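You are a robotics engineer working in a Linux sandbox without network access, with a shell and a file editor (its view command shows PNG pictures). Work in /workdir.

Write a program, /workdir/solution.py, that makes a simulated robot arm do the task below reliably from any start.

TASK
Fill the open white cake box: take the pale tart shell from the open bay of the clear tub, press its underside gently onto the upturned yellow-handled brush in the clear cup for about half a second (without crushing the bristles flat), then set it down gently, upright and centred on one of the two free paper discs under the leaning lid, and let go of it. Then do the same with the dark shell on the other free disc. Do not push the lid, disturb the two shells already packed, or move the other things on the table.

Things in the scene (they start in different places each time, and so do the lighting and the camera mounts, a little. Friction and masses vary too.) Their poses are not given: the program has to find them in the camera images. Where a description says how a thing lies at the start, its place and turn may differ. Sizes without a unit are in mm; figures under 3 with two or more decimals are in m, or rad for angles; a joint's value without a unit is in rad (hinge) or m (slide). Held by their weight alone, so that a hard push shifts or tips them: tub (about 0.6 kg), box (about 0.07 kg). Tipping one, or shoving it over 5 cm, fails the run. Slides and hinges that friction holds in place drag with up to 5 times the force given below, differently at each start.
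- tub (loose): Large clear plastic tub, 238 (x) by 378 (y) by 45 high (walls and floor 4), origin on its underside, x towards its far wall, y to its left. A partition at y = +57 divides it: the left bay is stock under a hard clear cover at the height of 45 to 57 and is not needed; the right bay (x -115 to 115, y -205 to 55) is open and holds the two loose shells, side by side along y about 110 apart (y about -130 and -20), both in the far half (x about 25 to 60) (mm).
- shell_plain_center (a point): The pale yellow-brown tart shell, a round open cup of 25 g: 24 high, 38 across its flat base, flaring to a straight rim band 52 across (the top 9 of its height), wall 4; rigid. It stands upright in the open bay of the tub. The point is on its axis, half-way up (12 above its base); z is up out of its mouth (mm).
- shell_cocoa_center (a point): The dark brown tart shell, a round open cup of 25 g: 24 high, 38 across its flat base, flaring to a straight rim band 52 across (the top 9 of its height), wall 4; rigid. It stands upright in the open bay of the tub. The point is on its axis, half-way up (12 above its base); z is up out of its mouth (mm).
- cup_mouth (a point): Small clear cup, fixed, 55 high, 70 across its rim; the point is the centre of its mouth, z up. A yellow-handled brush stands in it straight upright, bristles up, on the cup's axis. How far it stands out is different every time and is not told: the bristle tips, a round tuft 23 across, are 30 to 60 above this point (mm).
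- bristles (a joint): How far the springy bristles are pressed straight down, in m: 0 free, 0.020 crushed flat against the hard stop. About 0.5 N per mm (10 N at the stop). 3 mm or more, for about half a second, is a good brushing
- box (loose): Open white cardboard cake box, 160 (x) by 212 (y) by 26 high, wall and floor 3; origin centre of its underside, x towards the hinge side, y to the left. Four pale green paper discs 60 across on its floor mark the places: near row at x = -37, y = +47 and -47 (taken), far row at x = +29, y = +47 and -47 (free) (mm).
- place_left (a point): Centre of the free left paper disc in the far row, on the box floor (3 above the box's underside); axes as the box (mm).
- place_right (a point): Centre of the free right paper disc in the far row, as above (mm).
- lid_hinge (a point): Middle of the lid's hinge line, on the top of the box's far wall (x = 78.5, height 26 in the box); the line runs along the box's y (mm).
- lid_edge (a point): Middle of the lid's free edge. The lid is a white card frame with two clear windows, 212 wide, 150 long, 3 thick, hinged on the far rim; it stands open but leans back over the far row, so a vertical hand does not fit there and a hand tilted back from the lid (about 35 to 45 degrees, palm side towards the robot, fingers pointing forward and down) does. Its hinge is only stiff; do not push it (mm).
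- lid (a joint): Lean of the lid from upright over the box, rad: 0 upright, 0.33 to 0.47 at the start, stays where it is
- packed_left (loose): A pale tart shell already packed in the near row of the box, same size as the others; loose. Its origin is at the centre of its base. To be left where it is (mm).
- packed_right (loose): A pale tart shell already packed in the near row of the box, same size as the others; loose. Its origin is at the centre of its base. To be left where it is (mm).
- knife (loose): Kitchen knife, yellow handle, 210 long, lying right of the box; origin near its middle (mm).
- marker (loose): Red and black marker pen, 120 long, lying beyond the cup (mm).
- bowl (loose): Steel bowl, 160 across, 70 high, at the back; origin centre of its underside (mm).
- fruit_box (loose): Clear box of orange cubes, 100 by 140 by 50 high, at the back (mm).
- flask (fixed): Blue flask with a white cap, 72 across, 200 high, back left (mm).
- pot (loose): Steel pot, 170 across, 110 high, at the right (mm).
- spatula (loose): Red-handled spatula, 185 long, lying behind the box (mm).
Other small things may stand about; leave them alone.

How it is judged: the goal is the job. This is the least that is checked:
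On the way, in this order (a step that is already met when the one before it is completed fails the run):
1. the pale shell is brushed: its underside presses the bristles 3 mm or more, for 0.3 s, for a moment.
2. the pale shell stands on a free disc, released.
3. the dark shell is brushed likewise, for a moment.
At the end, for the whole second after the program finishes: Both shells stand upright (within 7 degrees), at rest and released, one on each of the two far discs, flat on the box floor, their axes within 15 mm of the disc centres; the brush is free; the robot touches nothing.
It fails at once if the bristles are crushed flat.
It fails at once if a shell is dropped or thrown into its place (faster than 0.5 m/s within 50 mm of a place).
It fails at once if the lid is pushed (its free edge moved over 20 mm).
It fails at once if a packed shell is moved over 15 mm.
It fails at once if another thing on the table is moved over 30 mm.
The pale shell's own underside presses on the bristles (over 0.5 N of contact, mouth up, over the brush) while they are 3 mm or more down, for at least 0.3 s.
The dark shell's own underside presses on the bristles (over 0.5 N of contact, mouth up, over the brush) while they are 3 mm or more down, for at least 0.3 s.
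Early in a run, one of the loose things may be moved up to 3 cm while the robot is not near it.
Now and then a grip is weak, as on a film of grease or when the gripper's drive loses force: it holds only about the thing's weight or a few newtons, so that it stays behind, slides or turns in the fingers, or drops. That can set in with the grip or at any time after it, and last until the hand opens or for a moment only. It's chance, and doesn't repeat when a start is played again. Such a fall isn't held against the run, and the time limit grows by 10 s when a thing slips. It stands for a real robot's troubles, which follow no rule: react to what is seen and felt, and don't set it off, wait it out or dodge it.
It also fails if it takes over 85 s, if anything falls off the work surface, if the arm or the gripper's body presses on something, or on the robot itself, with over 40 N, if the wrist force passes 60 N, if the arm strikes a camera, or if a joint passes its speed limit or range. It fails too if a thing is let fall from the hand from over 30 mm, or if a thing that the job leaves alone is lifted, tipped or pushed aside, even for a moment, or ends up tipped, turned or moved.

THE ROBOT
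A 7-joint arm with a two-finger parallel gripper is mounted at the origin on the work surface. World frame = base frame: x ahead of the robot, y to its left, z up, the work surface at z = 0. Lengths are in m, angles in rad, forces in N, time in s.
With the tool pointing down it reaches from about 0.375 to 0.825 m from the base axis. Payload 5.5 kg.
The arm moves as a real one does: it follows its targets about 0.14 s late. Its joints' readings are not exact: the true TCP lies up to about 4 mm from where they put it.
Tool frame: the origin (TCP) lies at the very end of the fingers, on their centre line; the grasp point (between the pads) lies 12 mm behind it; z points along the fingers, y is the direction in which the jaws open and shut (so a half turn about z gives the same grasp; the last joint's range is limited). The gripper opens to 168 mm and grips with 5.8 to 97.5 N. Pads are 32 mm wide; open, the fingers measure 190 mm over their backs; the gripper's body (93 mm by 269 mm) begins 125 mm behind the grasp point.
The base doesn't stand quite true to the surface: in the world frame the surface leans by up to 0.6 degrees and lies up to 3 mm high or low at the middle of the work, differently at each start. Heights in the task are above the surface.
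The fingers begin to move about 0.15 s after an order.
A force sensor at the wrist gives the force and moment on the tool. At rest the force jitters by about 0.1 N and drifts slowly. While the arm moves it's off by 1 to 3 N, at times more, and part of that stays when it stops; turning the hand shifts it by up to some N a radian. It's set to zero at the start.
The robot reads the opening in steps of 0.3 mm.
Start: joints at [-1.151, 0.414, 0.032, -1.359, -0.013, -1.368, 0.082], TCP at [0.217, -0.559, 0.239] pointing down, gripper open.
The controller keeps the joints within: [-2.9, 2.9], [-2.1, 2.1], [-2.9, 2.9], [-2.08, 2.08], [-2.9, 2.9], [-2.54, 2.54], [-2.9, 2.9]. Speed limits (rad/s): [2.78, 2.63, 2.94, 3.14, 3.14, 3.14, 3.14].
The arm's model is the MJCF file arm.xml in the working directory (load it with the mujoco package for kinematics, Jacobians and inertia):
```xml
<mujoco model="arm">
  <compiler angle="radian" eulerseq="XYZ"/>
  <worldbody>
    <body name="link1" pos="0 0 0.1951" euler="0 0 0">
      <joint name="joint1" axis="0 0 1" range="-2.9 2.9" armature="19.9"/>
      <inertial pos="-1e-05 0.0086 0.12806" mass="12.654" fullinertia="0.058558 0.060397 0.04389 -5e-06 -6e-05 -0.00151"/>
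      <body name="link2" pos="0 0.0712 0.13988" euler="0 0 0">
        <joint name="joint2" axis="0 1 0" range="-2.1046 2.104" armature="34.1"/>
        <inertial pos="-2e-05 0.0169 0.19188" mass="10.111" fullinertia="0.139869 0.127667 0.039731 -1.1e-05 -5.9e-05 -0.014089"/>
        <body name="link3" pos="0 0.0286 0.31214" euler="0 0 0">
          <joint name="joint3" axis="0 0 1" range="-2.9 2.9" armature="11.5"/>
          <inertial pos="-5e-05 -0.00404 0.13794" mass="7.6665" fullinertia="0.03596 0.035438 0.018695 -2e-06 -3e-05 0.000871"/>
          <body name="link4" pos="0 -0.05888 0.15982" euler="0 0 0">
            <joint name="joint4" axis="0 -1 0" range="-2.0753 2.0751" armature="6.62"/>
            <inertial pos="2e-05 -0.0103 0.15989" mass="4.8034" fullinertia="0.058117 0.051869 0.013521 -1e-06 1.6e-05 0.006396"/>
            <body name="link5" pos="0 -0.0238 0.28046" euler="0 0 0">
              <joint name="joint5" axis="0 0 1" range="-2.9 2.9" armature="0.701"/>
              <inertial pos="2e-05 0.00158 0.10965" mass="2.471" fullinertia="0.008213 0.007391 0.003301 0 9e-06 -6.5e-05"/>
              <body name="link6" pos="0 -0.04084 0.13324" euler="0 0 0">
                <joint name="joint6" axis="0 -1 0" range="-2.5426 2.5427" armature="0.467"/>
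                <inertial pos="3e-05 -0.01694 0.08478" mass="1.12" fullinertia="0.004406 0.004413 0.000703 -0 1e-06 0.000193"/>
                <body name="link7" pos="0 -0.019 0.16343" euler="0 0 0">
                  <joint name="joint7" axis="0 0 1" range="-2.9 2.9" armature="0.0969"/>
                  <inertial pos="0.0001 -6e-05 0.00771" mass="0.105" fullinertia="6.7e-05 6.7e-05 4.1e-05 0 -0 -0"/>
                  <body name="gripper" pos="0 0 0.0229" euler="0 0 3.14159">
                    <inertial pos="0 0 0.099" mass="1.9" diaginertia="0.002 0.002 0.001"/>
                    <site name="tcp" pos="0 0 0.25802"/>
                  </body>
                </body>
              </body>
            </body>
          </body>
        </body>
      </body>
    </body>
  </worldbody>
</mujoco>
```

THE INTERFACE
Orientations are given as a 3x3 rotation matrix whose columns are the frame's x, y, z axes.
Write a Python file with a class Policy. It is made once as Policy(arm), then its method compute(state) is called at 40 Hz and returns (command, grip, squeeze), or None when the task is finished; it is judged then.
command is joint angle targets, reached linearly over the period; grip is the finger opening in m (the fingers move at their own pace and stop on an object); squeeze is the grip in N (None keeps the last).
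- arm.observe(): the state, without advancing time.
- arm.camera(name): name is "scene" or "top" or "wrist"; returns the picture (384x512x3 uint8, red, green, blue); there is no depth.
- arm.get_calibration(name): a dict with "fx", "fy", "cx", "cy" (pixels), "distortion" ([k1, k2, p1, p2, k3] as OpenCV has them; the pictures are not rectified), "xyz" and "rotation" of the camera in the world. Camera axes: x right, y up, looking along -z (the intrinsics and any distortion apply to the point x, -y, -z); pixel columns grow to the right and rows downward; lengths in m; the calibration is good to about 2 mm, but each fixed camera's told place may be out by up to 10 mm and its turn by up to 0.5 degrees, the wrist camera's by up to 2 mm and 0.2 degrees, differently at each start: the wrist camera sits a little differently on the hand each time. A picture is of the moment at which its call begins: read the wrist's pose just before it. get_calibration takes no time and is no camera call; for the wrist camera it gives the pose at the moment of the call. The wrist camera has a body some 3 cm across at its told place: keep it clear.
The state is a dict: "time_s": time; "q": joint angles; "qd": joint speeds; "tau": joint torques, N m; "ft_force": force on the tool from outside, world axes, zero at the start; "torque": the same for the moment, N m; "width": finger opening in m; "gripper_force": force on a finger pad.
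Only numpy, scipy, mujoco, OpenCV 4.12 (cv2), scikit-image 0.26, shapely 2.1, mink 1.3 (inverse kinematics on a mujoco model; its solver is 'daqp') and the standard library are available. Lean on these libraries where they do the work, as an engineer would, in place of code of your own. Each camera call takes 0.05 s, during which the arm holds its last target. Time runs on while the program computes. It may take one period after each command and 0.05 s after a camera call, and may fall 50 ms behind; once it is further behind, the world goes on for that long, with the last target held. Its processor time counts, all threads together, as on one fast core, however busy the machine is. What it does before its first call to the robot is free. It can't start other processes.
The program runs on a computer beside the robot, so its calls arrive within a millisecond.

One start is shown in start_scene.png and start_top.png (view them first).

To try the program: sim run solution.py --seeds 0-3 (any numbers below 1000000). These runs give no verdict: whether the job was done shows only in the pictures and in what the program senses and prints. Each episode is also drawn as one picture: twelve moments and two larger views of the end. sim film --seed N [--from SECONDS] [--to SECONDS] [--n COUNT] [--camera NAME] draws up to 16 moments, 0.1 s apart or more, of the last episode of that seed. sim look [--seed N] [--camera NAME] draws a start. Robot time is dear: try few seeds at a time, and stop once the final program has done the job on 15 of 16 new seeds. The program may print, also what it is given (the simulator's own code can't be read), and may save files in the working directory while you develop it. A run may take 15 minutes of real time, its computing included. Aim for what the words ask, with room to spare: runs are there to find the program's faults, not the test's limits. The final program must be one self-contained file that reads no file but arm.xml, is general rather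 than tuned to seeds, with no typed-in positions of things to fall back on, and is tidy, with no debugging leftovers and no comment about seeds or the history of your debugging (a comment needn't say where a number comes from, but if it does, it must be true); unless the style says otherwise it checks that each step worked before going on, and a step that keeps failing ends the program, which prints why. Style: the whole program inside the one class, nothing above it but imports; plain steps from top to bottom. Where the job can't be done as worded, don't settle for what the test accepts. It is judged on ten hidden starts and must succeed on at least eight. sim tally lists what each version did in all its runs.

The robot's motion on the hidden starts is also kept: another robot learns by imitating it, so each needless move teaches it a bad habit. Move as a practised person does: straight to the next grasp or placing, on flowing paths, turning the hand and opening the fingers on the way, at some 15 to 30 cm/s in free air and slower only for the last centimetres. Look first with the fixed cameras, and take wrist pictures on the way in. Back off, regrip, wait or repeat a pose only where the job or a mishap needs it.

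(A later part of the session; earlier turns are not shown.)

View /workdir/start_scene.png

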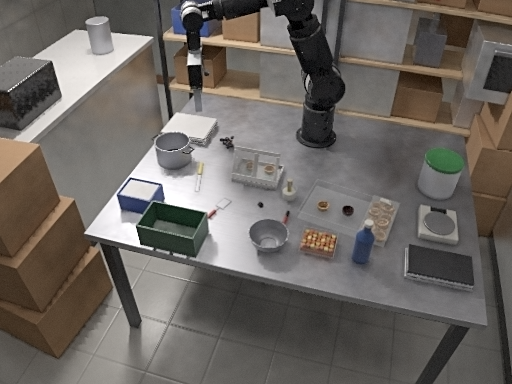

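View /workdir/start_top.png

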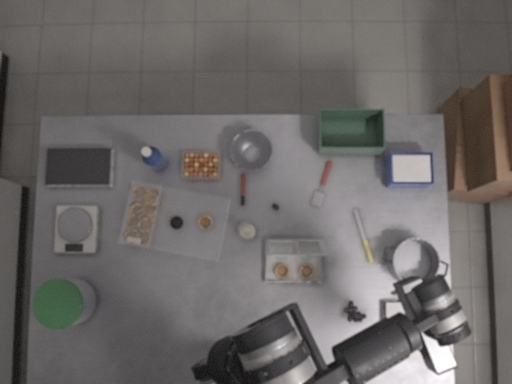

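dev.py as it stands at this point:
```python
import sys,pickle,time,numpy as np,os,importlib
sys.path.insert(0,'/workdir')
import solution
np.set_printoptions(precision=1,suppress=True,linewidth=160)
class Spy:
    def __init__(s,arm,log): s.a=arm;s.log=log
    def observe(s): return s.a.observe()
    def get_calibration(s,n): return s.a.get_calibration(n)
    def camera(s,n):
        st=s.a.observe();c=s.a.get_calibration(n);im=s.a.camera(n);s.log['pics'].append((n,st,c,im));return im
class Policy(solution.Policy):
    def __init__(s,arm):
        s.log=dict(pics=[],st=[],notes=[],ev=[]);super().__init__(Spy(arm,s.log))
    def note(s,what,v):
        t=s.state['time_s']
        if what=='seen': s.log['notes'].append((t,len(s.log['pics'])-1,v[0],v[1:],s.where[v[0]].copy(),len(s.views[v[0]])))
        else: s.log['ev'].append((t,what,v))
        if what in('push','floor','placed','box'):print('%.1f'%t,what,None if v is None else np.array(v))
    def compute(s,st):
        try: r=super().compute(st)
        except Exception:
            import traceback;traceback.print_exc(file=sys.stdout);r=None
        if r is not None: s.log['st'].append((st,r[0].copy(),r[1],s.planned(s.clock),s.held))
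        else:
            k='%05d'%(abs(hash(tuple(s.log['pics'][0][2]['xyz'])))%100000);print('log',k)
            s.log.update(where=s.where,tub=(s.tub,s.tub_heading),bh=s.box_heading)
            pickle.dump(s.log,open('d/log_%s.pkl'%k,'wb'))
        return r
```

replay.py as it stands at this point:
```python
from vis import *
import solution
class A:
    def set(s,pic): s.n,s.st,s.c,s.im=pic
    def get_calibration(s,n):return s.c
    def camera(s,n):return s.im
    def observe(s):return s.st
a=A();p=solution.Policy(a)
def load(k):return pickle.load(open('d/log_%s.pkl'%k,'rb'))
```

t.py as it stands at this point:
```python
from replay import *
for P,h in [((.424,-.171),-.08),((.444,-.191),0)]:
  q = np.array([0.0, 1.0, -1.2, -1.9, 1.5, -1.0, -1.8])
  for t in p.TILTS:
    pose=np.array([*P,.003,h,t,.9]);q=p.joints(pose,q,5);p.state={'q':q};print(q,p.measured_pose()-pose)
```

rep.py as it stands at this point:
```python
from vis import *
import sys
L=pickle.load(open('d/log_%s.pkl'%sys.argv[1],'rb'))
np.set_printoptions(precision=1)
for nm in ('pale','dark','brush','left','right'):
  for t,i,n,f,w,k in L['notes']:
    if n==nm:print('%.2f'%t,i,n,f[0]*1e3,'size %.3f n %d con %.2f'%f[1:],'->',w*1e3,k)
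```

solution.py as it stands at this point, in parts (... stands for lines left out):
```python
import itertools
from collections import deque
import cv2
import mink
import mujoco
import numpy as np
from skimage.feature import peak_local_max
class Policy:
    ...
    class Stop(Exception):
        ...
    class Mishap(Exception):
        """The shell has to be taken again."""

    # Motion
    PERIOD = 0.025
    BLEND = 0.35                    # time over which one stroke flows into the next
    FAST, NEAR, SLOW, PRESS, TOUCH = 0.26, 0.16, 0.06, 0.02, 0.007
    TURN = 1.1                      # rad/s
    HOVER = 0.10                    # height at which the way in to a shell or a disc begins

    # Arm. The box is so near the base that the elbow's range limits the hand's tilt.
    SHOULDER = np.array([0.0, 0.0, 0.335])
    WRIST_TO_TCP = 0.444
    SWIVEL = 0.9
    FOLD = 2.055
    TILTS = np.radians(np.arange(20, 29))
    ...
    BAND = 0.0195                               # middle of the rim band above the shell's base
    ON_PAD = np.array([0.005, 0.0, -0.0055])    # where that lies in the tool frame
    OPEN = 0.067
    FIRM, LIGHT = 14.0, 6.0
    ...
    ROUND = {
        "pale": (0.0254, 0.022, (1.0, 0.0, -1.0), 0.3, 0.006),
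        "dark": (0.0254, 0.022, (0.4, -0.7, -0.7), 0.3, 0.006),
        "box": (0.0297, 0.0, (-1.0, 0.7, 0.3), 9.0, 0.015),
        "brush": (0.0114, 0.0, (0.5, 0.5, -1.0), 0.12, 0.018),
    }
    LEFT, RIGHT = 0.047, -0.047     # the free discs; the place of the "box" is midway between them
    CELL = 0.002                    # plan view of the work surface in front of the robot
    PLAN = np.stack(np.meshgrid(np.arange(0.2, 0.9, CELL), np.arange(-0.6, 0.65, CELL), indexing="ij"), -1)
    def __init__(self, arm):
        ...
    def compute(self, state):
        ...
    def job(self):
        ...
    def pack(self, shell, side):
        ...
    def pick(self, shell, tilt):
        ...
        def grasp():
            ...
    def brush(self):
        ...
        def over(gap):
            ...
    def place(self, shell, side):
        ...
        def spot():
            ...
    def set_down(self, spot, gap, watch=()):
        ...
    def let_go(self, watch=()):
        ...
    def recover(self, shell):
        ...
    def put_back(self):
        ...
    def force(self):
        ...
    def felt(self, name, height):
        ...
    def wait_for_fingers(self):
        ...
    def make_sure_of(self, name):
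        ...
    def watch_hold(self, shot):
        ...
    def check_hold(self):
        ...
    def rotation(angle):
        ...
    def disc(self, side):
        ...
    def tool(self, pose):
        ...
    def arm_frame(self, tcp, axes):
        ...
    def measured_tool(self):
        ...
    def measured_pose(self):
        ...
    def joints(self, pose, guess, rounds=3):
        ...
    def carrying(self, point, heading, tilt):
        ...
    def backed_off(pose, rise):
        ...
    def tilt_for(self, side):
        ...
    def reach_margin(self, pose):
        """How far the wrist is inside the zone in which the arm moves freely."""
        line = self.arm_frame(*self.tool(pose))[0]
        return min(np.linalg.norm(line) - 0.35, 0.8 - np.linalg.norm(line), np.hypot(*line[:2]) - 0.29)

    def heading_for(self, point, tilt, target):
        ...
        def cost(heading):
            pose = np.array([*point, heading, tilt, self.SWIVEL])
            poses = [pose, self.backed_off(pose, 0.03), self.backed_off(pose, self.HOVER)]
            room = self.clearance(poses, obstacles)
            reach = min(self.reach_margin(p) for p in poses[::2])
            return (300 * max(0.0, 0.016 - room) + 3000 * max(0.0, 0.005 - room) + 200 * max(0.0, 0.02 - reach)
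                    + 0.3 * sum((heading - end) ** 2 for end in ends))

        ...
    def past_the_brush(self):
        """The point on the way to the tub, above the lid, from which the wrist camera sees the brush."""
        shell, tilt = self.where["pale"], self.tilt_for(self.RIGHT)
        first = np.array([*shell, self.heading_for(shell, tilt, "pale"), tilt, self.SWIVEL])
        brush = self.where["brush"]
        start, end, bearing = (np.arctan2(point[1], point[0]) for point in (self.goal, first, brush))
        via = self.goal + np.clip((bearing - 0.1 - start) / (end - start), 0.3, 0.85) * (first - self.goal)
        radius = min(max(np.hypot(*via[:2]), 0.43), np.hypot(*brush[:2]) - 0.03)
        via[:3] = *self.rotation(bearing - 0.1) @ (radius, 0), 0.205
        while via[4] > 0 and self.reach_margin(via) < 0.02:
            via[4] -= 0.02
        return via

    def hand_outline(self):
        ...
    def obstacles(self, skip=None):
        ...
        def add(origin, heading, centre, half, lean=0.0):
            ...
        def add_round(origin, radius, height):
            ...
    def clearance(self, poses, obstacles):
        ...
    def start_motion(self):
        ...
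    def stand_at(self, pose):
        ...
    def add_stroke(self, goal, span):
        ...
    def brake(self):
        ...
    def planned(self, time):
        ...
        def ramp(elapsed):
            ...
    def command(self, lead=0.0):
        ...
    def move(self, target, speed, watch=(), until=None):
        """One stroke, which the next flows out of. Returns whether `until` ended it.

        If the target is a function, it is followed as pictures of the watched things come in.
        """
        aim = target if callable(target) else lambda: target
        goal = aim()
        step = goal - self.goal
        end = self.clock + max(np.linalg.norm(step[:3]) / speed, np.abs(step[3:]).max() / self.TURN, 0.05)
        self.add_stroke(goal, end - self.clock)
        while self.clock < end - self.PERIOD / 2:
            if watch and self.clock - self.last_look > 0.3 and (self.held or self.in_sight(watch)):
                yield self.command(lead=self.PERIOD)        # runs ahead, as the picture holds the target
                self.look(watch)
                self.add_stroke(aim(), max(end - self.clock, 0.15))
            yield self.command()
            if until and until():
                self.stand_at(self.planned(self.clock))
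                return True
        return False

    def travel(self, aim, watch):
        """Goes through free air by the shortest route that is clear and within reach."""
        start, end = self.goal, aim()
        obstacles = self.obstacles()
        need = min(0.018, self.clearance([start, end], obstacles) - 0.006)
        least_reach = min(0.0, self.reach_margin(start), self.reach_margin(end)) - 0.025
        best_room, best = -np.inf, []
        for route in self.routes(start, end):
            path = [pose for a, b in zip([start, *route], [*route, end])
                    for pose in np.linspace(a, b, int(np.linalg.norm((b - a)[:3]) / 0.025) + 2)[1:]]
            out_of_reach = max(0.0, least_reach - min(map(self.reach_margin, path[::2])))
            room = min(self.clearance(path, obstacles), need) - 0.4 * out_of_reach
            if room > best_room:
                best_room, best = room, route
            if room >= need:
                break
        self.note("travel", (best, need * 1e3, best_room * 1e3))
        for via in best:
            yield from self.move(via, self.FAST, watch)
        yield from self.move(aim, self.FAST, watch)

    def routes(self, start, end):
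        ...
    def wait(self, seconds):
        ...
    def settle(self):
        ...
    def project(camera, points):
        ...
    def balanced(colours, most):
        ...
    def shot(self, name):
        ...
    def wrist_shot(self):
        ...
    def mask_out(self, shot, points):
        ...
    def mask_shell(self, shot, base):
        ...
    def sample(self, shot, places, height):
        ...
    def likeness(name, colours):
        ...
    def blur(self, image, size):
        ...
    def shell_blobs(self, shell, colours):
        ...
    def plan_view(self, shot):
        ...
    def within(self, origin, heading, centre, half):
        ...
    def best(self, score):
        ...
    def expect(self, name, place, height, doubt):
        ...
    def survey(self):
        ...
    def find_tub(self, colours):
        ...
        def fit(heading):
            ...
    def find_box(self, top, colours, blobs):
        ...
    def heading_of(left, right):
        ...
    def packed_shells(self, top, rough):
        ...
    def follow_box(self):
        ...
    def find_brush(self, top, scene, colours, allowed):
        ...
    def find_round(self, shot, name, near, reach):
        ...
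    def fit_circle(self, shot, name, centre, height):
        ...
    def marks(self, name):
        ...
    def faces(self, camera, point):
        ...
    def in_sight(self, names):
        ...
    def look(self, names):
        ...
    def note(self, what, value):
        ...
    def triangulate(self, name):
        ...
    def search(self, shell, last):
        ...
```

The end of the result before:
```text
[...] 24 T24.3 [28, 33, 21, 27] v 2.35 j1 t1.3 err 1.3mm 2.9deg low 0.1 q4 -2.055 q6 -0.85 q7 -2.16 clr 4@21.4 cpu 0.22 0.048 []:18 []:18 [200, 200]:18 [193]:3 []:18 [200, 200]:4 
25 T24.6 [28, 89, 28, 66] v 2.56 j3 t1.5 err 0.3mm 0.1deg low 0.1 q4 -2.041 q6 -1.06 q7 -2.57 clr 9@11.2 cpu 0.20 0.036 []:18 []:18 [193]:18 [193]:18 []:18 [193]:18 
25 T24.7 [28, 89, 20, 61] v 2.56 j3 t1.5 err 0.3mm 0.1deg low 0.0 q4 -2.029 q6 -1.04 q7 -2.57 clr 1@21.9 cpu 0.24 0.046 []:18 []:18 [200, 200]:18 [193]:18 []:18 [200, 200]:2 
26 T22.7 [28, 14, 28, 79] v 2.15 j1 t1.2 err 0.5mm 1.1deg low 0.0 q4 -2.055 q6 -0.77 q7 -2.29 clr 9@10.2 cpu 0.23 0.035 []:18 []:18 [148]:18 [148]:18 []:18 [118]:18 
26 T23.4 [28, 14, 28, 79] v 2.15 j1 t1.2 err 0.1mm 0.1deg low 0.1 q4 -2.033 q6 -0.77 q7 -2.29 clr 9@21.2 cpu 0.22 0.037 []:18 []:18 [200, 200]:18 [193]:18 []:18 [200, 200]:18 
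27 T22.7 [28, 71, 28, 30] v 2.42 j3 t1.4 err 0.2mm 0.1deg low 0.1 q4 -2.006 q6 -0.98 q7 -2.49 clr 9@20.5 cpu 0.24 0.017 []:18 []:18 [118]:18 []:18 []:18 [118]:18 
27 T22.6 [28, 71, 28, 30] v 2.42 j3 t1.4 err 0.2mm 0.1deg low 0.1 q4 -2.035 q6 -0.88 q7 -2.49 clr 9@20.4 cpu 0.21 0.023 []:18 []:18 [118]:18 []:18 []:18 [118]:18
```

```bash
cd /workdir; python - <<'E'
s=open('solution.py').read()
s=s.replace("        while via[4] > 0 and self.reach_margin(via) < 0.02:","        via[5] = self.SWIVEL\n        while via[4] > 0 and self.reach_margin(via) < 0.05:")
s=s.replace("np.linalg.norm(line) - 0.35, 0.8 - np.linalg.norm(line), np.hypot(*line[:2]) - 0.29","np.linalg.norm(line) - 0.34, 0.8 - np.linalg.norm(line), np.hypot(*line[:2]) - 0.25")
s=s.replace("max(0.0, 0.02 - reach)","max(0.0, 0.035 - reach)").replace("self.reach_margin(end)) - 0.025","self.reach_margin(end)) - 0.015")
open('solution.py','w').write(s)
E
python mock.py 1 | cut -c1-200
```

```text
0 T23.7 [28, 83, 28, 30] v 2.30 j3 t1.1 err 0.9mm 2.1deg low 0.1 q4 -2.055 q6 -0.82 q7 -2.36 clr 9@21.5 cpu 0.37 0.058 []:18 []:18 [148]:18 [193]:18 []:18 [193]:18 
0 T23.6 [28, 83, 22, 30] v 2.30 j3 t1.1 err 0.5mm 1.0deg low 0.1 q4 -2.055 q6 -0.84 q7 -2.36 clr 8@22.0 cpu 0.36 0.067 []:18 []:18 [193]:18 [193]:18 []:18 [118]:7 
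1 T22.8 [28, 69, 28, 86] v 2.24 j3 t1.1 err 0.4mm 0.9deg low 0.1 q4 -2.055 q6 -1.09 q7 -2.35 clr 9@20.7 cpu 0.38 0.047 []:18 []:18 [148]:18 [148]:18 []:18 [148]:18 
1 T23.0 [28, 69, 26, 21] v 2.24 j3 t1.1 err 0.9mm 2.2deg low 0.1 q4 -2.055 q6 -0.83 q7 -2.09 clr 9@10.4 cpu 0.37 0.068 []:18 []:18 [193]:18 [193]:18 []:18 [148]:15 
2 T23.0 [28, 22, 28, 36] v 1.99 j1 t0.9 err 0.1mm 0.1deg low 0.0 q4 -1.990 q6 -0.79 q7 -2.06 clr 9@20.9 cpu 0.39 0.033 []:18 []:18 []:18 [118]:18 []:18 []:18 
2 T22.8 [28, 22, 28, 36] v 1.99 j1 t0.9 err 0.1mm 0.1deg low 0.0 q4 -2.010 q6 -0.79 q7 -2.06 clr 9@20.6 cpu 0.38 0.025 []:18 []:18 []:18 [118]:18 []:18 []:18 
3 T23.5 [28, 68, 28, 78] v 2.22 j3 t1.1 err 0.3mm 0.7deg low 0.0 q4 -2.055 q6 -1.12 q7 -2.26 clr 9@21.3 cpu 0.39 0.037 []:18 []:18 [148]:18 [118]:18 []:18 [118]:18 
3 T23.4 [28, 68, 28, 78] v 2.22 j3 t1.1 err 0.2mm 0.3deg low 0.0 q4 -2.055 q6 -1.12 q7 -2.26 clr 9@10.2 cpu 0.32 0.037 []:18 []:18 [193]:18 [148]:18 []:18 [148]:18 
4 T23.0 [28, 13, 28, 106] v 2.08 j3 t1.0 err 0.1mm 0.1deg low 0.0 q4 -1.956 q6 -0.78 q7 -2.56 clr 9@20.9 cpu 0.38 0.039 []:18 []:18 []:18 [118]:18 []:18 []:18 
4 T23.0 [28, 13, 28, 106] v 2.08 j3 t1.0 err 0.1mm 0.1deg low 0.0 q4 -1.971 q6 -0.78 q7 -2.56 clr 9@20.8 cpu 0.39 0.029 []:18 []:18 []:18 [118]:18 []:18 []:18 
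5 T24.2 [28, 68, 28, 104] v 2.16 j3 t1.1 err 0.2mm 0.1deg low 0.0 q4 -1.972 q6 -1.07 q7 -2.54 clr 9@22.0 cpu 0.35 0.023 []:18 []:18 [118]:18 []:18 []:18 [118]:18 
5 T24.0 [28, 68, 28, 104] v 2.16 j3 t1.1 err 0.2mm 0.1deg low 0.0 q4 -2.006 q6 -0.99 q7 -2.54 clr 9@21.8 cpu 0.38 0.020 []:18 []:18 [118]:18 []:18 []:18 [118]:18 
6 T22.2 [28, 46, 23, 81] v 2.18 j3 t1.1 err 0.2mm 0.1deg low 0.1 q4 -2.040 q6 -1.04 q7 -2.39 clr 8@19.3 cpu 0.41 0.037 []:18 [139]:18 [200, 200]:18 [193]:18 []:18 [200, 200]:9 
6 T22.5 [26, 41, 20, 81] v 2.10 j3 t1.1 err 0.7mm 1.6deg low 0.6 q4 -2.055 q6 -1.00 q7 -2.31 clr 2@21.0 cpu 0.32 0.057 []:18 [139]:18 [200, 200]:15 [200, 200]:18 []:18 [118]:4 
7 T21.8 [28, 65, 28, 72] v 2.33 j3 t1.1 err 0.2mm 0.1deg low 0.0 q4 -1.946 q6 -1.11 q7 -2.55 clr 9@19.6 cpu 0.36 0.030 []:18 []:18 [118]:18 []:18 []:18 [118]:18 
7 T21.7 [28, 65, 28, 72] v 2.33 j3 t1.1 err 0.2mm 0.1deg low 0.0 q4 -1.969 q6 -1.04 q7 -2.55 clr 9@19.5 cpu 0.35 0.029 []:18 []:18 [118]:18 []:18 []:18 [118]:18 
8 T22.8 [28, 11, 28, 39] v 2.12 j3 t1.0 err 0.1mm 0.1deg low 0.0 q4 -1.947 q6 -0.78 q7 -2.16 clr 9@20.6 cpu 0.26 0.021 []:18 []:18 []:18 [118]:18 []:18 []:18 
8 T22.5 [28, 11, 28, 39] v 2.12 j3 t1.0 err 0.1mm 0.1deg low 0.0 q4 -1.947 q6 -0.78 q7 -2.16 clr 9@20.3 cpu 0.32 0.029 []:18 []:18 []:18 [118]:18 []:18 []:18 
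9 T23.1 [28, 65, 28, 78] v 2.06 j3 t1.0 err 0.1mm 0.1deg low 0.1 q4 -1.960 q6 -1.08 q7 -2.30 clr 9@20.9 cpu 0.32 0.035 []:18 []:18 []:18 [138]:18 []:18 []:18 
9 T22.8 [28, 65, 28, 78] v 2.06 j3 t1.0 err 0.1mm 0.1deg low 0.1 q4 -1.987 q6 -1.02 q7 -2.30 clr 9@20.6 cpu 0.38 0.031 []:18 []:18 []:18 []:18 []:18 []:18 
10 T23.9 [28, 74, 28, 84] v 1.98 j3 t1.0 err 0.1mm 0.1deg low 0.1 q4 -2.017 q6 -1.15 q7 -2.60 clr 9@21.7 cpu 0.37 0.034 []:18 []:18 [118]:18 [118]:18 []:18 [118]:18 
10 T23.8 [28, 74, 28, 84] v 1.98 j3 t1.0 err 0.1mm 0.1deg low 0.1 q4 -2.055 q6 -1.14 q7 -2.60 clr 9@21.6 cpu 0.37 0.032 []:18 []:18 [118]:18 [118]:18 []:18 [148]:18 
11 T22.6 [28, 114, 26, 69] v 2.34 j3 t1.2 err 0.6mm 1.4deg low 0.1 q4 -2.055 q6 -0.82 q7 -2.80 clr 9@10.4 cpu 0.29 0.023 []:18 []:18 [148]:18 []:18 []:18 [118]:15 
11 T22.5 [24, 79, 23, 74] v 2.34 j3 t1.2 err 0.2mm 0.1deg low 0.1 q4 -2.048 q6 -0.78 q7 -2.51 clr 10@20.9 cpu 0.31 0.021 []:18 []:18 [118]:12 []:13 []:18 [118]:10 
12 T23.7 [28, 19, 28, 102] v 2.03 j3 t1.0 err 0.1mm 0.1deg low 0.0 q4 -2.010 q6 -0.81 q7 -2.63 clr 9@21.5 cpu 0.32 0.028 []:18 []:18 [118]:18 [118]:18 []:18 [118]:18 
12 T23.9 [28, 19, 28, 102] v 2.03 j3 t1.0 err 0.1mm 0.1deg low 0.0 q4 -2.031 q6 -0.81 q7 -2.63 clr 9@21.8 cpu 0.36 0.043 []:18 []:18 [148]:18 [118]:18 []:13 [118]:13 
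13 T23.6 [28, 17, 28, 100] v 1.98 j1 t1.0 err 0.1mm 0.1deg low 0.0 q4 -1.967 q6 -0.78 q7 -2.44 clr 9@21.4 cpu 0.35 0.050 []:18 []:18 [118]:18 [118]:18 []:18 [118]:18 
13 T23.7 [28, 17, 28, 100] v 1.98 j1 t1.0 err 0.1mm 0.1deg low 0.0 q4 -1.975 q6 -0.78 q7 -2.44 clr 9@21.5 cpu 0.36 0.032 []:18 []:18 [118]:18 [118]:18 []:18 [118]:18 
14 T23.1 [28, 66, 28, 41] v 2.73 j3 t1.2 err 0.3mm 0.1deg low 0.1 q4 -2.044 q6 -0.88 q7 -2.40 clr 9@20.9 cpu 0.25 0.019 []:18 []:18 [118]:18 []:18 []:18 [118]:18 
14 T22.9 [28, 66, 28, 41] v 2.73 j3 t1.2 err 0.3mm 0.7deg low 0.1 q4 -2.055 q6 -0.79 q7 -2.40 clr 10@20.7 cpu 0.24 0.017 []:18 []:18 [118]:18 []:18 []:18 [118]:18 
15 T22.9 [28, 64, 28, 100] v 2.25 j3 t1.1 err 0.2mm 0.1deg low 0.0 q4 -1.934 q6 -1.04 q7 -2.65 clr 9@20.7 cpu 0.28 0.023 []:18 []:18 [118]:18 []:18 []:18 [118]:18 
15 T22.8 [28, 64, 28, 100] v 2.25 j3 t1.1 err 0.2mm 0.1deg low 0.0 q4 -1.947 q6 -0.94 q7 -2.65 clr 9@20.7 cpu 0.33 0.033 []:18 []:18 [118]:18 []:18 []:18 [118]:18 
16 T22.3 [28, 45, 28, 77] v 2.23 j3 t1.1 err 0.2mm 0.1deg low 0.1 q4 -1.969 q6 -0.80 q7 -2.39 clr 9@20.1 cpu 0.26 0.018 []:18 []:18 [118]:18 []:18 []:18 [118]:18 
16 T22.3 [28, 45, 28, 77] v 2.23 j3 t1.1 err 0.2mm 0.1deg low 0.1 q4 -2.028 q6 -0.72 q7 -2.39 clr 9@20.1 cpu 0.32 0.024 []:18 []:18 [118]:18 []:18 []:18 [118]:18 
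17 T20.9 [28, 30, 28, 20] v 2.13 j3 t1.0 err 0.1mm 0.1deg low 0.1 q4 -2.029 q6 -0.87 q7 -2.25 clr 9@8.8 cpu 0.25 0.035 []:18 []:18 []:18 [118]:18 []:18 []:18 
17 T20.8 [28, 30, 28, 20] v 2.13 j3 t1.0 err 0.1mm 0.1deg low 0.1 q4 -2.055 q6 -0.87 q7 -2.25 clr 9@18.7 cpu 0.34 0.034 []:18 []:18 []:18 [118]:18 []:18 []:18 
18 T23.9 [28, 19, 28, 19] v 1.77 j1 t1.0 err 0.1mm 0.1deg low 0.0 q4 -2.038 q6 -0.77 q7 -1.76 clr 9@21.8 cpu 0.32 0.029 []:18 []:18 [118]:18 []:18 []:18 [118]:18 
18 T23.7 [28, 19, 28, 19] v 1.77 j1 t1.0 err 0.2mm 0.4deg low 0.0 q4 -2.055 q6 -0.77 q7 -1.73 clr 9@21.6 cpu 0.35 0.029 []:18 []:18 [118]:18 []:18 []:18 [118]:18 
19 T21.6 [28, 13, 28, 66] v 2.12 j1 t1.0 err 0.1mm 0.1deg low 0.0 q4 -2.054 q6 -0.81 q7 -2.32 clr 9@19.4 cpu 0.40 0.032 []:18 []:18 [148]:18 [118]:18 []:18 [148]:18 
19 T22.0 [28, 13, 28, 66] v 2.12 j1 t1.0 err 0.8mm 2.0deg low 0.0 q4 -2.055 q6 -0.81 q7 -2.32 clr 9@19.8 cpu 0.31 0.030 []:18 []:14 [118]:12 [118]:18 []:14 [118]:12 
20 T21.2 [28, 15, 28, 23] v 2.12 j1 t1.0 err 0.1mm 0.1deg low 0.0 q4 -1.972 q6 -0.80 q7 -2.06 clr 9@19.1 cpu 0.34 0.024 []:18 []:18 []:18 [118]:18 []:18 []:18 
20 T21.1 [28, 15, 28, 23] v 2.12 j1 t1.0 err 0.1mm 0.1deg low 0.0 q4 -1.983 q6 -0.80 q7 -2.06 clr 9@18.9 cpu 0.31 0.024 []:18 []:18 []:18 []:18 []:18 []:18 
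21 T24.9 [28, 26, 28, 106] v 2.04 j3 t1.0 err 0.8mm 1.9deg low 0.1 q4 -2.055 q6 -0.81 q7 -2.53 clr 9@22.7 cpu 0.35 0.066 []:18 []:18 [200, 200]:18 [148]:18 []:18 [200, 200]:18 
21 T24.3 [28, 26, 24, 16] v 2.04 j3 t1.0 err 0.2mm 0.3deg low 0.1 q4 -2.055 q6 -0.81 q7 -1.94 clr 9@11.2 cpu 0.35 0.047 []:18 []:18 [200, 200]:18 [193]:18 []:18 [200, 200]:11 
22 T21.9 [28, 62, 28, 59] v 2.29 j3 t1.1 err 0.2mm 0.1deg low 0.0 q4 -1.999 q6 -0.94 q7 -2.45 clr 9@19.7 cpu 0.27 0.024 []:18 []:18 [118]:18 []:18 []:18 [118]:18 
22 T21.9 [28, 62, 28, 59] v 2.29 j3 t1.1 err 0.2mm 0.1deg low 0.0 q4 -2.026 q6 -0.84 q7 -2.45 clr 9@19.8 cpu 0.28 0.028 []:18 []:18 [118]:18 []:18 []:18 [118]:18 
23 T22.3 [28, 7, 28, 14] v 2.05 j1 t0.9 err 0.5mm 1.1deg low 0.1 q4 -2.055 q6 -0.79 q7 -1.96 clr 9@20.1 cpu 0.37 0.071 []:18 []:18 [193]:18 [193]:18 []:18 [148]:18 
23 T23.7 [28, 7, 23, 14] v 2.05 j1 t0.9 err 0.1mm 0.1deg low 0.1 q4 -2.055 q6 -0.80 q7 -2.46 clr 9@10.2 cpu 0.36 0.063 []:18 []:18 [200, 200]:18 [193]:18 []:18 [118]:10 
24 T23.6 [28, 38, 27, 47] v 2.13 j3 t1.0 err 0.8mm 1.8deg low 0.1 q4 -2.055 q6 -1.06 q7 -2.12 clr 9@10.2 cpu 0.38 0.079 []:18 []:18 [193]:18 [193]:18 []:18 [148]:17 
24 T23.5 [28, 38, 21, 27] v 2.13 j3 t1.0 err 1.3mm 2.9deg low 0.1 q4 -2.055 q6 -0.85 q7 -2.16 clr 5@21.9 cpu 0.35 0.075 []:18 []:18 [193]:18 [193]:15 []:18 [118]:6 
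25 T24.6 [28, 89, 28, 66] v 2.03 j3 t1.1 err 0.1mm 0.1deg low 0.1 q4 -2.041 q6 -1.14 q7 -2.57 clr 9@11.2 cpu 0.33 0.062 []:18 []:18 [193]:18 [193]:18 []:18 [193]:18 
25 T24.1 [28, 89, 20, 61] v 2.03 j3 t1.1 err 0.9mm 2.1deg low 0.0 q4 -2.055 q6 -1.04 q7 -2.57 clr 3@22.6 cpu 0.35 0.044 []:18 []:18 [193]:18 [193]:18 []:18 [118]:3 
26 T22.7 [28, 14, 28, 79] v 1.96 j1 t1.0 err 0.5mm 1.1deg low 0.0 q4 -2.055 q6 -0.77 q7 -2.29 clr 9@10.2 cpu 0.38 0.056 []:18 []:18 [148]:18 [148]:18 []:18 [118]:18 
26 T22.9 [28, 14, 28, 79] v 1.96 j1 t1.0 err 0.8mm 2.0deg low 0.1 q4 -2.055 q6 -0.77 q7 -2.29 clr 9@20.7 cpu 0.38 0.052 []:18 []:18 [148]:18 [193]:18 []:18 [193]:18 
27 T22.7 [28, 71, 28, 30] v 2.10 j3 t1.0 err 0.1mm 0.1deg low 0.1 q4 -2.006 q6 -0.98 q7 -2.49 clr 9@20.5 cpu 0.38 0.029 []:18 []:18 [118]:18 []:18 []:18 [118]:18 
27 T22.6 [28, 71, 28, 30] v 2.10 j3 t1.0 err 0.1mm 0.1deg low 0.1 q4 -2.035 q6 -0.88 q7 -2.49 clr 9@20.4 cpu 0.37 0.027 []:18 []:18 [118]:18 []:18 []:18 [118]:18
```

```bash
cd /workdir; cp solution.py s0.py; for t in 0.0 0.1; do for sw in 0.9 0.7; do sed "s/        via\[5\] = self.SWIVEL/        via[4:] = $t, $sw/" s0.py > solution.py; echo $t $sw; python mock.py | grep -o 'v [0-9.]* j[0-9] t[0-9.]*' | sort -r | head -4 | tr '\n' ';'; echo; done; done; cp s0.py solution.py
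```

```text
0.0 0.9
v 2.45 j7 t2.5;v 2.33 j7 t2.8;v 2.14 j7 t2.5;v 1.70 j7 t2.7;
0.0 0.7
v 2.80 j7 t2.4;v 2.72 j7 t2.8;v 2.48 j7 t2.4;v 1.97 j7 t2.7;
0.1 0.9
v 2.14 j7 t2.4;v 2.01 j7 t2.8;v 1.87 j7 t2.4;v 1.83 j1 t1.0;
0.1 0.7
v 2.51 j7 t2.4;v 2.37 j7 t2.8;v 2.20 j7 t2.4;v 1.95 j1 t1.2;
```

```bash
cd /workdir; python - <<'E'
s=open('solution.py').read()
s=s.replace('''        via[5] = self.SWIVEL
        while via[4] > 0 and self.reach_margin(via) < 0.05:
            via[4] -= 0.02
''','''        via[4:] = 0.08, self.SWIVEL
''')
s=s.replace('''        step = goal - self.goal
        end = self.clock + max(np.linalg.norm(step[:3]) / speed, np.abs(step[3:]).max() / self.TURN, 0.05)
''','''        span = max(np.linalg.norm((goal - self.goal)[:3]) / speed, 0.05)
        if speed == self.FAST:
            first = self.joints(self.goal, self.q, 6)
            span = max(span, np.abs(self.joints(goal, first, 12) - first).max() / self.JOINT_SPEED)
        end = self.clock + span
''').replace("self.add_stroke(goal, end - self.clock)","self.add_stroke(goal, span)")
s=s.replace("    TURN = 1.1                      # rad/s","    JOINT_SPEED = 1.05              # mean over a stroke, rad/s")
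open('solution.py','w').write(s)
E
python mock.py | cut -c1-130; sim run dev.py --seeds 4-7
```

```text
0 T23.5 [28, 83, 28, 30] v 1.79 j1 t1.0 err 0.9mm 2.1deg low 0.1 q4 -2.055 q6 -0.82 q7 -2.36 clr 9@21.3 cpu 0.30 0.060 []:18 []:18
1 T22.6 [28, 69, 28, 86] v 1.67 j1 t1.0 err 0.3mm 0.8deg low 0.1 q4 -2.055 q6 -1.09 q7 -2.35 clr 9@10.4 cpu 0.33 0.054 []:18 []:18
2 T23.0 [28, 22, 28, 36] v 1.59 j1 t0.9 err 0.1mm 0.1deg low 0.0 q4 -1.990 q6 -0.79 q7 -2.06 clr 9@20.9 cpu 0.36 0.040 []:18 []:18
3 T23.5 [28, 68, 28, 78] v 1.64 j1 t1.0 err 0.3mm 0.7deg low 0.0 q4 -2.055 q6 -1.19 q7 -2.26 clr 9@21.3 cpu 0.36 0.040 []:18 []:18
4 T22.5 [28, 13, 28, 106] v 1.65 j1 t0.9 err 0.1mm 0.1deg low 0.0 q4 -1.956 q6 -0.78 q7 -2.56 clr 9@20.3 cpu 0.32 0.042 []:18 []:1
5 T24.0 [28, 68, 28, 104] v 1.65 j1 t1.0 err 0.1mm 0.1deg low 0.0 q4 -1.967 q6 -1.07 q7 -2.54 clr 9@21.8 cpu 0.28 0.026 []:18 []:1
6 T22.3 [28, 46, 23, 81] v 1.57 j1 t1.0 err 0.1mm 0.1deg low 0.1 q4 -2.040 q6 -1.04 q7 -2.39 clr 8@19.4 cpu 0.30 0.053 []:18 [139]
7 T22.1 [28, 65, 28, 72] v 1.61 j1 t1.0 err 0.1mm 0.1deg low 0.0 q4 -1.946 q6 -1.11 q7 -2.55 clr 9@20.0 cpu 0.35 0.027 []:18 []:18
8 T22.8 [28, 11, 28, 39] v 1.63 j1 t0.9 err 0.1mm 0.1deg low 0.0 q4 -1.947 q6 -0.78 q7 -2.16 clr 9@20.6 cpu 0.36 0.030 []:18 []:18
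9 T23.1 [28, 65, 28, 78] v 1.62 j1 t0.9 err 0.1mm 0.1deg low 0.1 q4 -1.960 q6 -1.08 q7 -2.30 clr 9@20.9 cpu 0.36 0.031 []:18 []:18
10 T23.6 [28, 74, 28, 84] v 1.62 j1 t0.9 err 0.1mm 0.1deg low 0.1 q4 -2.017 q6 -1.19 q7 -2.60 clr 9@21.4 cpu 0.36 0.032 []:18 []:1
11 T22.3 [28, 114, 26, 69] v 1.69 j1 t1.1 err 0.6mm 1.4deg low 0.1 q4 -2.055 q6 -0.82 q7 -2.80 clr 9@10.4 cpu 0.37 0.031 []:18 []:
12 T22.5 [28, 19, 28, 102] v 2.73 j7 t13.3 err 0.1mm 0.1deg low 0.0 q4 -2.008 q6 -0.81 q7 -2.63 clr 9@20.3 cpu 0.24 0.019 []:18 []
13 T23.5 [28, 17, 28, 100] v 1.49 j1 t1.0 err 0.0mm 0.1deg low 0.0 q4 -1.967 q6 -0.78 q7 -2.44 clr 9@21.3 cpu 0.27 0.031 []:18 []:
14 T23.5 [28, 66, 28, 41] v 1.71 j1 t1.1 err 0.1mm 0.1deg low 0.1 q4 -2.044 q6 -0.88 q7 -2.40 clr 9@21.3 cpu 0.31 0.027 []:18 []:1
15 T22.6 [28, 64, 28, 100] v 1.64 j1 t1.0 err 0.1mm 0.1deg low 0.0 q4 -1.934 q6 -1.04 q7 -2.65 clr 9@20.5 cpu 0.32 0.029 []:18 []:
16 T22.5 [28, 45, 28, 77] v 1.70 j1 t1.1 err 0.1mm 0.1deg low 0.1 q4 -1.969 q6 -0.80 q7 -2.39 clr 9@20.3 cpu 0.34 0.027 []:18 []:1
17 T20.9 [28, 30, 28, 20] v 1.68 j1 t0.9 err 0.1mm 0.1deg low 0.1 q4 -2.029 q6 -0.87 q7 -2.25 clr 9@8.8 cpu 0.33 0.034 []:18 []:18
18 T23.9 [28, 19, 28, 19] v 1.39 j1 t0.9 err 0.0mm 0.1deg low 0.0 q4 -2.038 q6 -0.77 q7 -1.76 clr 9@21.8 cpu 0.33 0.029 []:18 []:1
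19 T21.4 [28, 13, 28, 66] v 1.58 j1 t0.9 err 0.1mm 0.1deg low 0.0 q4 -2.051 q6 -0.81 q7 -2.32 clr 9@19.2 cpu 0.32 0.040 []:18 []:1
20 T21.2 [28, 15, 28, 23] v 1.61 j1 t1.0 err 0.1mm 0.1deg low 0.0 q4 -1.972 q6 -0.80 q7 -2.06 clr 9@19.1 cpu 0.34 0.047 []:18 []:1
21 T24.2 [28, 26, 28, 106] v 1.64 j1 t0.9 err 0.8mm 1.8deg low 0.1 q4 -2.055 q6 -0.81 q7 -2.53 clr 9@22.1 cpu 0.33 0.058 []:18 []:
22 T22.1 [28, 62, 28, 59] v 1.61 j1 t1.0 err 0.1mm 0.1deg low 0.0 q4 -1.998 q6 -0.95 q7 -2.45 clr 9@19.9 cpu 0.32 0.027 []:18 []:1
23 T22.3 [28, 7, 28, 14] v 1.54 j1 t0.9 err 0.5mm 1.1deg low 0.1 q4 -2.055 q6 -0.79 q7 -1.96 clr 9@20.1 cpu 0.32 0.055 []:18 []:18
24 T23.6 [28, 38, 27, 47] v 1.62 j1 t0.9 err 0.8mm 1.8deg low 0.1 q4 -2.055 q6 -1.06 q7 -2.12 clr 9@10.2 cpu 0.31 0.047 []:18 []:1
25 T24.6 [28, 89, 28, 66] v 1.61 j1 t1.0 err 0.1mm 0.1deg low 0.1 q4 -2.041 q6 -1.18 q7 -2.57 clr 9@11.2 cpu 0.31 0.048 []:18 []:1
26 T22.5 [28, 14, 28, 79] v 1.50 j1 t0.9 err 0.4mm 1.0deg low 0.0 q4 -2.055 q6 -0.77 q7 -2.29 clr 9@20.3 cpu 0.30 0.045 []:18 []:1
27 T22.6 [28, 71, 28, 30] v 1.61 j1 t0.9 err 0.1mm 0.1deg low 0.1 q4 -2.006 q6 -0.99 q7 -2.49 clr 9@20.4 cpu 0.28 0.024 []:18 []:1
seed 4: ran (26.56 s, 0.11 s of it while the program computed)
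  peaks (forces smoothed over 0.04 s; joint_speed as a share of its limit): {'wrist_N': 6.87, 'joint_speed': 0.63}
  printed:
    4.5 box [-0.   0.   0.1  0.1]
    8.0 push [  4.   97.1 105.5]
    11.8 floor [3.1 3.9]
    12.8 placed [ 0.1 -0.3  0.4]
    20.6 push [  3.9  96.  104.5]
    23.8 floor [1.7 3.3]
    24.9 placed [ 0.7  0.  -0.9]
    Both shells brushed and packed in 25.3 s.
    log 35914
seed 5: ran (25.48 s, 0.21 s of it while the program computed)
  peaks (forces smoothed over 0.04 s; joint_speed as a share of its limit): {'wrist_N': 10.35, 'joint_speed': 0.65}
  printed:
    4.8 box [-0.5  1.   0.2  0.4]
    8.3 push [  4.2  89.1 100.4]
    12.7 floor [-2.2 -0.3]
    13.7 placed [-0.7 -0.4  1.1]
    19.3 push [ 4.2 90.7 96.9]
    22.7 floor [-1.6 -1.8]
    23.8 placed [ 2.8  0.  -2.4]
    Both shells brushed and packed in 24.2 s.
    log 91492
seed 6: ran (26.27 s, 0.2 s of it while the program computed)
  peaks (forces smoothed over 0.04 s; joint_speed as a share of its limit): {'wrist_N': 9.55, 'joint_speed': 0.66}
  printed:
    4.9 box [ 0.1 -0.2 -0.  -0. ]
    8.4 push [ 3.9 85.1 92. ]
    12.0 floor [4.8 5.4]
    13.1 placed [ 0.5 -0.1 -0.3]
    20.2 push [ 4.9 80.  91.4]
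    23.5 floor [2.3 5.1]
    24.6 placed [ 0.3  0.4 -5.1]
    Both shells brushed and packed in 24.9 s.
    log 25896
seed 7: ran (28.09 s, 0.14 s of it while the program computed)
  peaks (forces smoothed over 0.04 s; joint_speed as a share of its limit): {'wrist_N': 63.38, 'joint_speed': 0.62}
  printed:
    5.1 box [-0.1  0.1  0.3  0.1]
    9.0 push [  4.7 103.7 113.3]
    13.1 floor [-1.5  2.2]
    14.2 placed [-0.4 -0.1 -1.8]
    20.8 push [  3.9 103.3 111. ]
    24.5 floor [-0.3  3.2]
    26.0 placed [  1.8   0.1 -14.6]
    At 26.0 s the dark shell does not stand upright and centred on its disc.
    Stopped at 28.1 s: the hand has run into something.
    log 17012
seed 4 drawn, picture: /workdir/pics/film_42_4.png
seed 5 drawn, picture: /workdir/pics/film_42_5.png
seed 6 drawn, picture: /workdir/pics/film_42_6.png
seed 7 drawn, picture: /workdir/pics/film_42_7.png
4 run
```

```bash
cd /workdir; sed -i "s/'size %.3f n %d con %.2f'%f\[1:\]/'size %.3f'%f[1]/; s/'left','right'/'box'/" rep.py; python rep.py 17012 | grep -v box; cat > t.py <<'E'
from replay import *
ims=[]
for k in ('17012','25896','91492','35914'):
  L=load(k)
  N=[n for n in L['notes'] if n[2]=='dark']
  tp=[e[0] for e in L['ev'] if e[1]=='floor'][1]
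  for t,i,n,f,w,kk in [n for n in N if n[0]<tp][-2:]+[n for n in N if n[0]>tp][:2]:
    a.set(L['pics'][i]);u=np.mgrid[-160:160,-160:160].transpose(1,2,0)*.00022
    o,ok=p.sample(p.wrist_shot(),f[0][:2]+u,f[0][2]+.022);o=(255*np.clip(o/o.max(),0,1)**.7*(.6+.4*ok[...,None])).astype('uint8').copy()
    for an in np.arange(24)*np.pi/12:cv2.circle(o,(int(160+f[1]*.0254/.00022*np.cos(an)),int(160+f[1]*.0254/.00022*np.sin(an))),1,(0,255,0),-1)
    cv2.putText(o,'%.3f z%.1f'%(f[1],f[0][2]*1e3),(5,15),0,.5,(255,255,0));ims.append(o)
cv2.imwrite('d/m.png',tile(ims,4)[...,::-1])
E
python t.py
```

View /workdir/d/m.png

```text
2.57 8 pale [590.2 249.    4. ] size 1.014 -> [589.2 246.3   7.3] 1
2.92 9 pale [589.7 245.7   7.3] size 1.004 -> [589.4 245.3   8. ] 2
3.27 10 pale [589.9 244.8   8. ] size 1.003 -> [589.7 244.6   8.5] 3
3.59 11 pale [590.  244.2   8.5] size 0.998 -> [590.  244.4   8.2] 4
3.94 12 pale [590.3 243.7   8.2] size 1.000 -> [590.1 243.9   8.4] 5
4.27 13 pale [590.2 243.8   8.4] size 0.996 -> [590.3 243.9   7.9] 6
4.59 14 pale [590.2 243.8   7.9] size 0.996 -> [590.3 244.    7.4] 7
13.72 28 pale [ 529.6 -404.4    2.2] size 0.990 -> [ 530.1 -404.5    0.1] 1
14.04 29 pale [ 530.1 -404.6    0.1] size 1.001 -> [ 530.1 -404.6    0.4] 2
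2.24 7 dark [530.5 159.5   4. ] size 0.978 -> [531.6 163.8  -1.5] 1
2.57 8 dark [531.2 161.7  -1.5] size 0.987 -> [531.5 162.7  -2.8] 2
2.92 9 dark [531.6 160.7  -2.8] size 0.988 -> [531.8 161.4  -3.7] 3
3.27 10 dark [531.9 157.8  -3.7] size 1.011 -> [531.2 157.2   0.8] 4
3.59 11 dark [531.9 155.6   0.8] size 1.005 -> [531.5 155.8   2.6] 5
15.67 34 dark [530.8 158.1   2.6] size 0.980 -> [531.9 161.5  -1.8] 1
15.99 35 dark [532.1 158.9  -1.8] size 1.000 -> [531.7 158.2  -0.1] 2
16.32 36 dark [532.4 156.8  -0.1] size 1.005 -> [531.9 156.4   1.7] 3
16.67 37 dark [532.4 155.5   1.7] size 1.008 -> [531.9 155.3   3.4] 4
16.99 38 dark [531.8 155.3   3.4] size 0.998 -> [531.8 155.4   2.9] 5
25.92 49 dark [ 544.7 -311.7    0.2] size 0.952 -> [ 549.1 -312.4  -14.4] 1
26.99 52 dark [ 543.9 -312.3    0.2] size 0.983 -> [ 545.6 -312.6   -5.6] 1
27.32 53 dark [ 546.9 -312.1   -5.6] size 0.952 -> [ 549.5 -312.7  -15.7] 2
27.67 54 dark [ 551.8 -311.8  -15.7] size 0.915 -> [ 556.2 -312.7  -32.5] 3
27.99 55 dark [ 555.9 -311.6  -32.5] size 0.982 -> [ 556.3 -311.9  -34.1] 4
1.92 6 brush [458.1 -92.4 100. ] size 1.051 -> [456.3 -98.9 113.5] 1
2.24 7 brush [456.7 -99.2 113.5] size 1.017 -> [456.6 -99.7 115.5] 2
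2.57 8 brush [456.9 -98.9 115.5] size 0.990 -> [456.8 -98.9 113.3] 3
```

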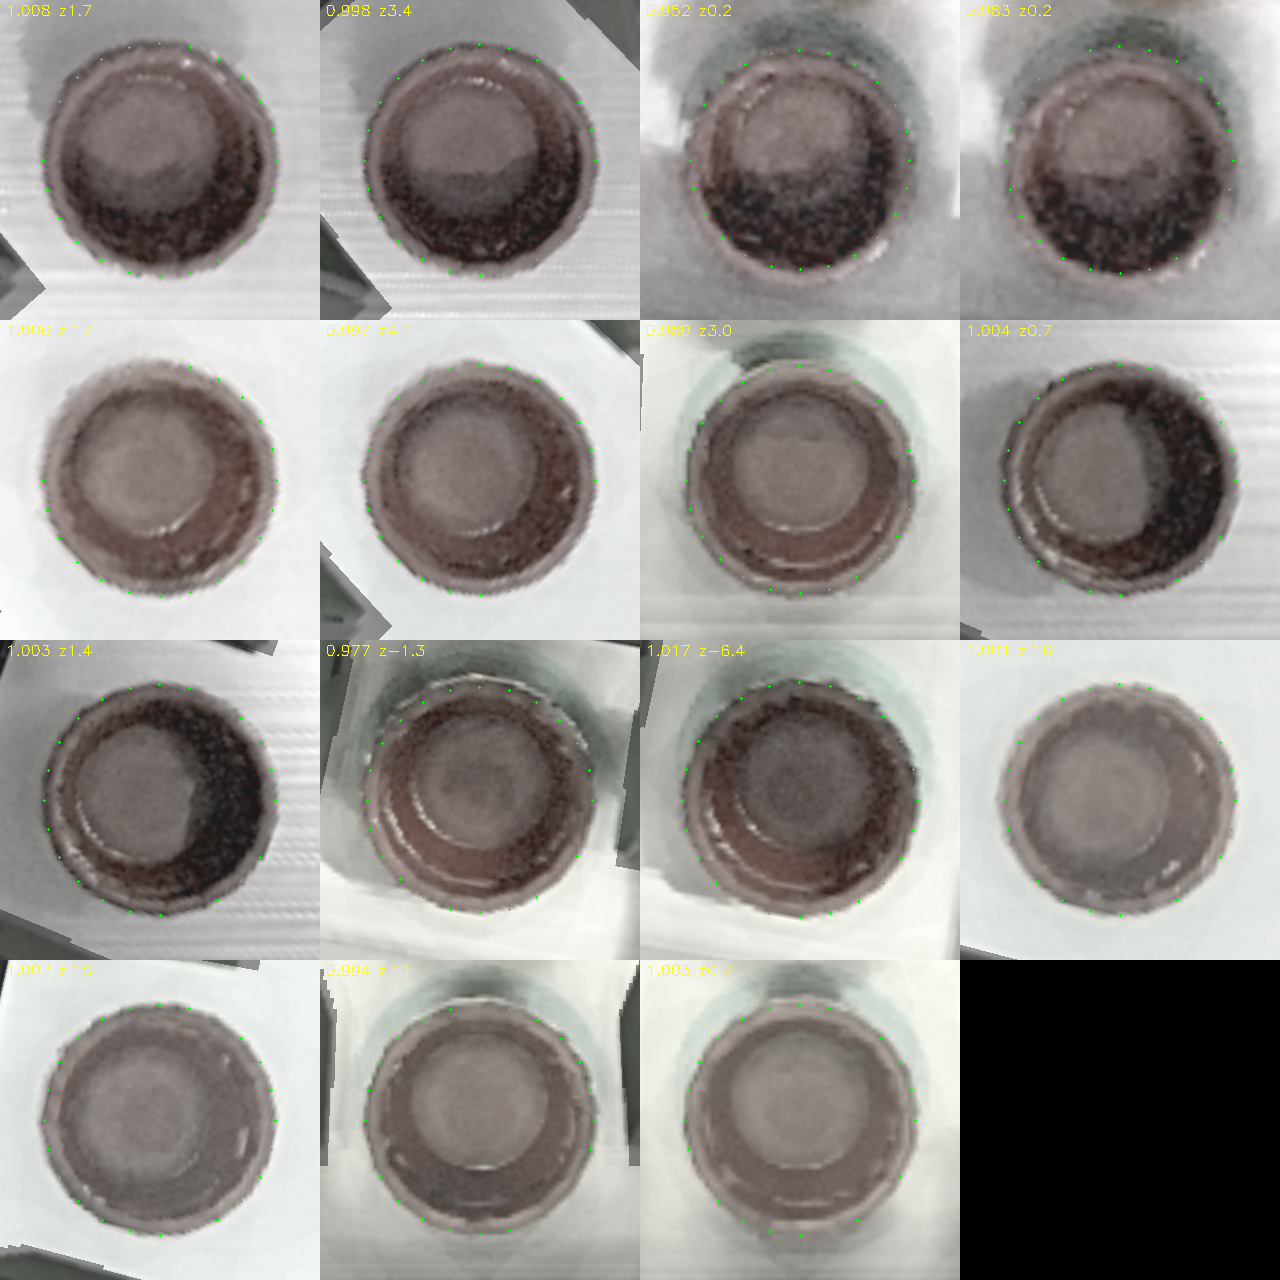

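```bash
cd /workdir; cat > t.py <<'E'
from replay import *
import os
S=[]
for k in ('17012','25896','91492','35914'):
  L=load(k);T=np.array([s[0]['time_s'] for s in L['st']])
  fl=[e for e in L['ev'] if e[1]=='floor'];tp=fl[1][0]
  pz=[n for n in L['notes'] if n[2]=='pale' and n[0]<8][-1][4][2]
  tubxy=[n for n in L['notes'] if n[2]=='dark' and n[0]<tp][-1][4]
  for i,pic in enumerate(L['pics']):
    if pic[0]!='wrist':continue
    a.set(pic);t=a.st['time_s'];held=L['st'][min(len(T)-1,np.searchsorted(T,t)+1)][4];sh=p.wrist_shot()
    if held=='dark':S.append(('held',sh,p.measured_pose()[:3],'dark'))
    elif held=='pale':S.append(('heldp',sh,p.measured_pose()[:3],'pale'))
    elif t>tp and t<27.4:S.append(('box',sh,np.r_[[n for n in L['notes'] if n[2]=='dark' and n[0]>tp][0][3][0][:2],fl[1][2][0]/1e3],'dark'))
    elif t<tp and not held and np.linalg.norm(a.c['xyz']-tubxy)<.36:S.append(('tub',sh,np.r_[tubxy[:2],pz],'dark'))
np.set_printoptions(precision=1,linewidth=200)
for w in [(.4,-.7,-.7),(1.5,-1.5,-1),(3,-2.5,-1.5),(5,-4,-2),(1,-.7,-.3)]:
    p.ROUND['dark']=(.0254,.022,w,.3,.006);R={}
    for kind,sh,x,nm in S:
        r=p.find_round(sh,nm,x,.02);R.setdefault(kind,[]).append(np.nan if r is None else (sh[0]['xyz'][2]-x[2]-.022)*(1-1/r[1])*1e3)
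    print(w)
    for kind in R:
        if kind!='heldp' or w[0]==.4:print('  ',kind,np.array(R[kind]))
E
python t.py
```

```text
(0.4, -0.7, -0.7)
   tub [ nan  nan -3.2 -4.6 -3.1 -3.1 -2.4 -3.7  nan  nan -0.7 -0.4 -2.6 -1.8 -1.4]
   heldp [-1.5 -2.1 -2.1 -2.9 -2.3 -1.9 -2.  -2.  -2.  -2.4 -2.5 -2.5 -1.6 -2.1 -1.7 -2.1 -1.1 -1.4 -1.5 -0.8 14.9 -2.  -0.1 -0.7 -0.5 -0.6  0.3  0.6  0.2  1.1  0.6  nan -2.  -1.2 -1.1 -1.  -0.6 -0.3 -0.6
 -0.4 -0.8 -1.3 -0.8 -2.5]
   held [ -0.4   0.9   1.4   1.2   0.9   0.9   1.2 -10.3  -0.8  -0.7  -0.5  -0.5  -0.5  -1.3  -0.9  -1.2  -1.5  -0.8  -0.5  -0.2   0.1  -4.1  -6.7  -3.9  -1.   -1.6  -0.3  -0.5  -1.   -1.   -1.   -1.4  -1.
  -0.3  -0.3  -0.8  -0.7]
   box [  nan   nan -15.9   nan   nan -23.    nan  -5.   -4.8  -0.3  -1.1  -0.2]
(1.5, -1.5, -1)
   tub [ nan  nan -2.6 -2.9 -3.1 -3.1 -2.4 -3.5  nan  nan -0.4  0.1 -2.5 -1.7 -1.4]
   held [ 1.6  1.5  1.6  1.3  1.   1.   1.2 -6.1 -0.5 -0.5 -0.4 -0.4 -0.5 -1.2 -0.8 -1.1 -1.6 -0.7 -0.5 -0.2  0.3 -2.7 -3.7 -2.9 -0.2 -1.1 -0.4 -0.5 -1.  -1.  -0.9 -1.4 -1.  -0.2 -0.3 -0.8 -0.8]
   box [  nan   nan -15.8 -20.9   nan -21.9   nan  -3.8  -3.3   0.1  -0.5  -0.1]
(3, -2.5, -1.5)
   tub [ nan  nan -1.9 -2.1 -3.1 -3.  -2.4 -3.4  nan  nan -0.2  0.2 -2.6 -1.6 -1.4]
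   held [ 2.3  1.7  1.6  1.3  1.   1.   1.1 -2.3 -0.4 -0.5 -0.4 -0.4 -0.5 -1.1 -0.7 -1.1 -1.6 -0.6 -0.5 -0.2  0.3 -1.  -1.6 -1.3 -0.1 -0.6 -0.5 -0.5 -1.  -1.  -0.9 -1.3 -1.  -0.2 -0.3 -0.7 -0.9]
   box [  nan -12.8 -14.4 -19.6  -8.4 -19.9  -3.1  -2.7  -2.9   0.3  -0.1  -0.2]
(5, -4, -2)
   tub [ nan  nan -1.7 -2.1 -3.2 -3.  -2.3 -3.3  nan  nan -0.1  0.3 -2.7 -1.5 -1.5]
   held [ 2.3  1.6  1.5  1.3  0.9  0.9  1.1  0.9 -0.3 -0.5 -0.4 -0.4 -0.5 -1.1 -0.7 -1.  -1.8 -0.4 -0.6 -0.2  0.3 -0.1 -0.6 -1.  -0.1 -0.5 -0.7 -0.5 -1.  -1.  -0.9 -1.3 -0.9 -0.2 -0.2 -0.7 -1.2]
   box [ -9.9  -9.3 -13.4 -17.4 -10.2 -17.5  -1.   -1.6  -1.4   0.2  -0.2  -0.1]
(1, -0.7, -0.3)
   tub [ nan  nan -4.7 -4.9 -4.1 -3.9 -2.9 -3.2  nan  nan  0.3  0.2 -3.8  0.1 -1.9]
   held [-1.  -1.4 -1.7 -1.8 -3.1 -2.8 -1.8 -3.2 -0.1 -0.1 -0.1 -0.4 -0.3 -1.5 -1.1 -0.7 -1.3 -0.4 -1.3 -0.7  0.  -0.3 -0.2 -0.1 -0.5 -1.1 -1.6 -0.2 -0.5 -0.9 -0.2 -0.8 -0.1 -0.  -0.1 -0.3 -1.2]
   box [-0.6 -0.8 -0.8 -1.5  0.7  0.8 -0.3  0.1 -1.2 -0.4 -0.5  0.1]
```

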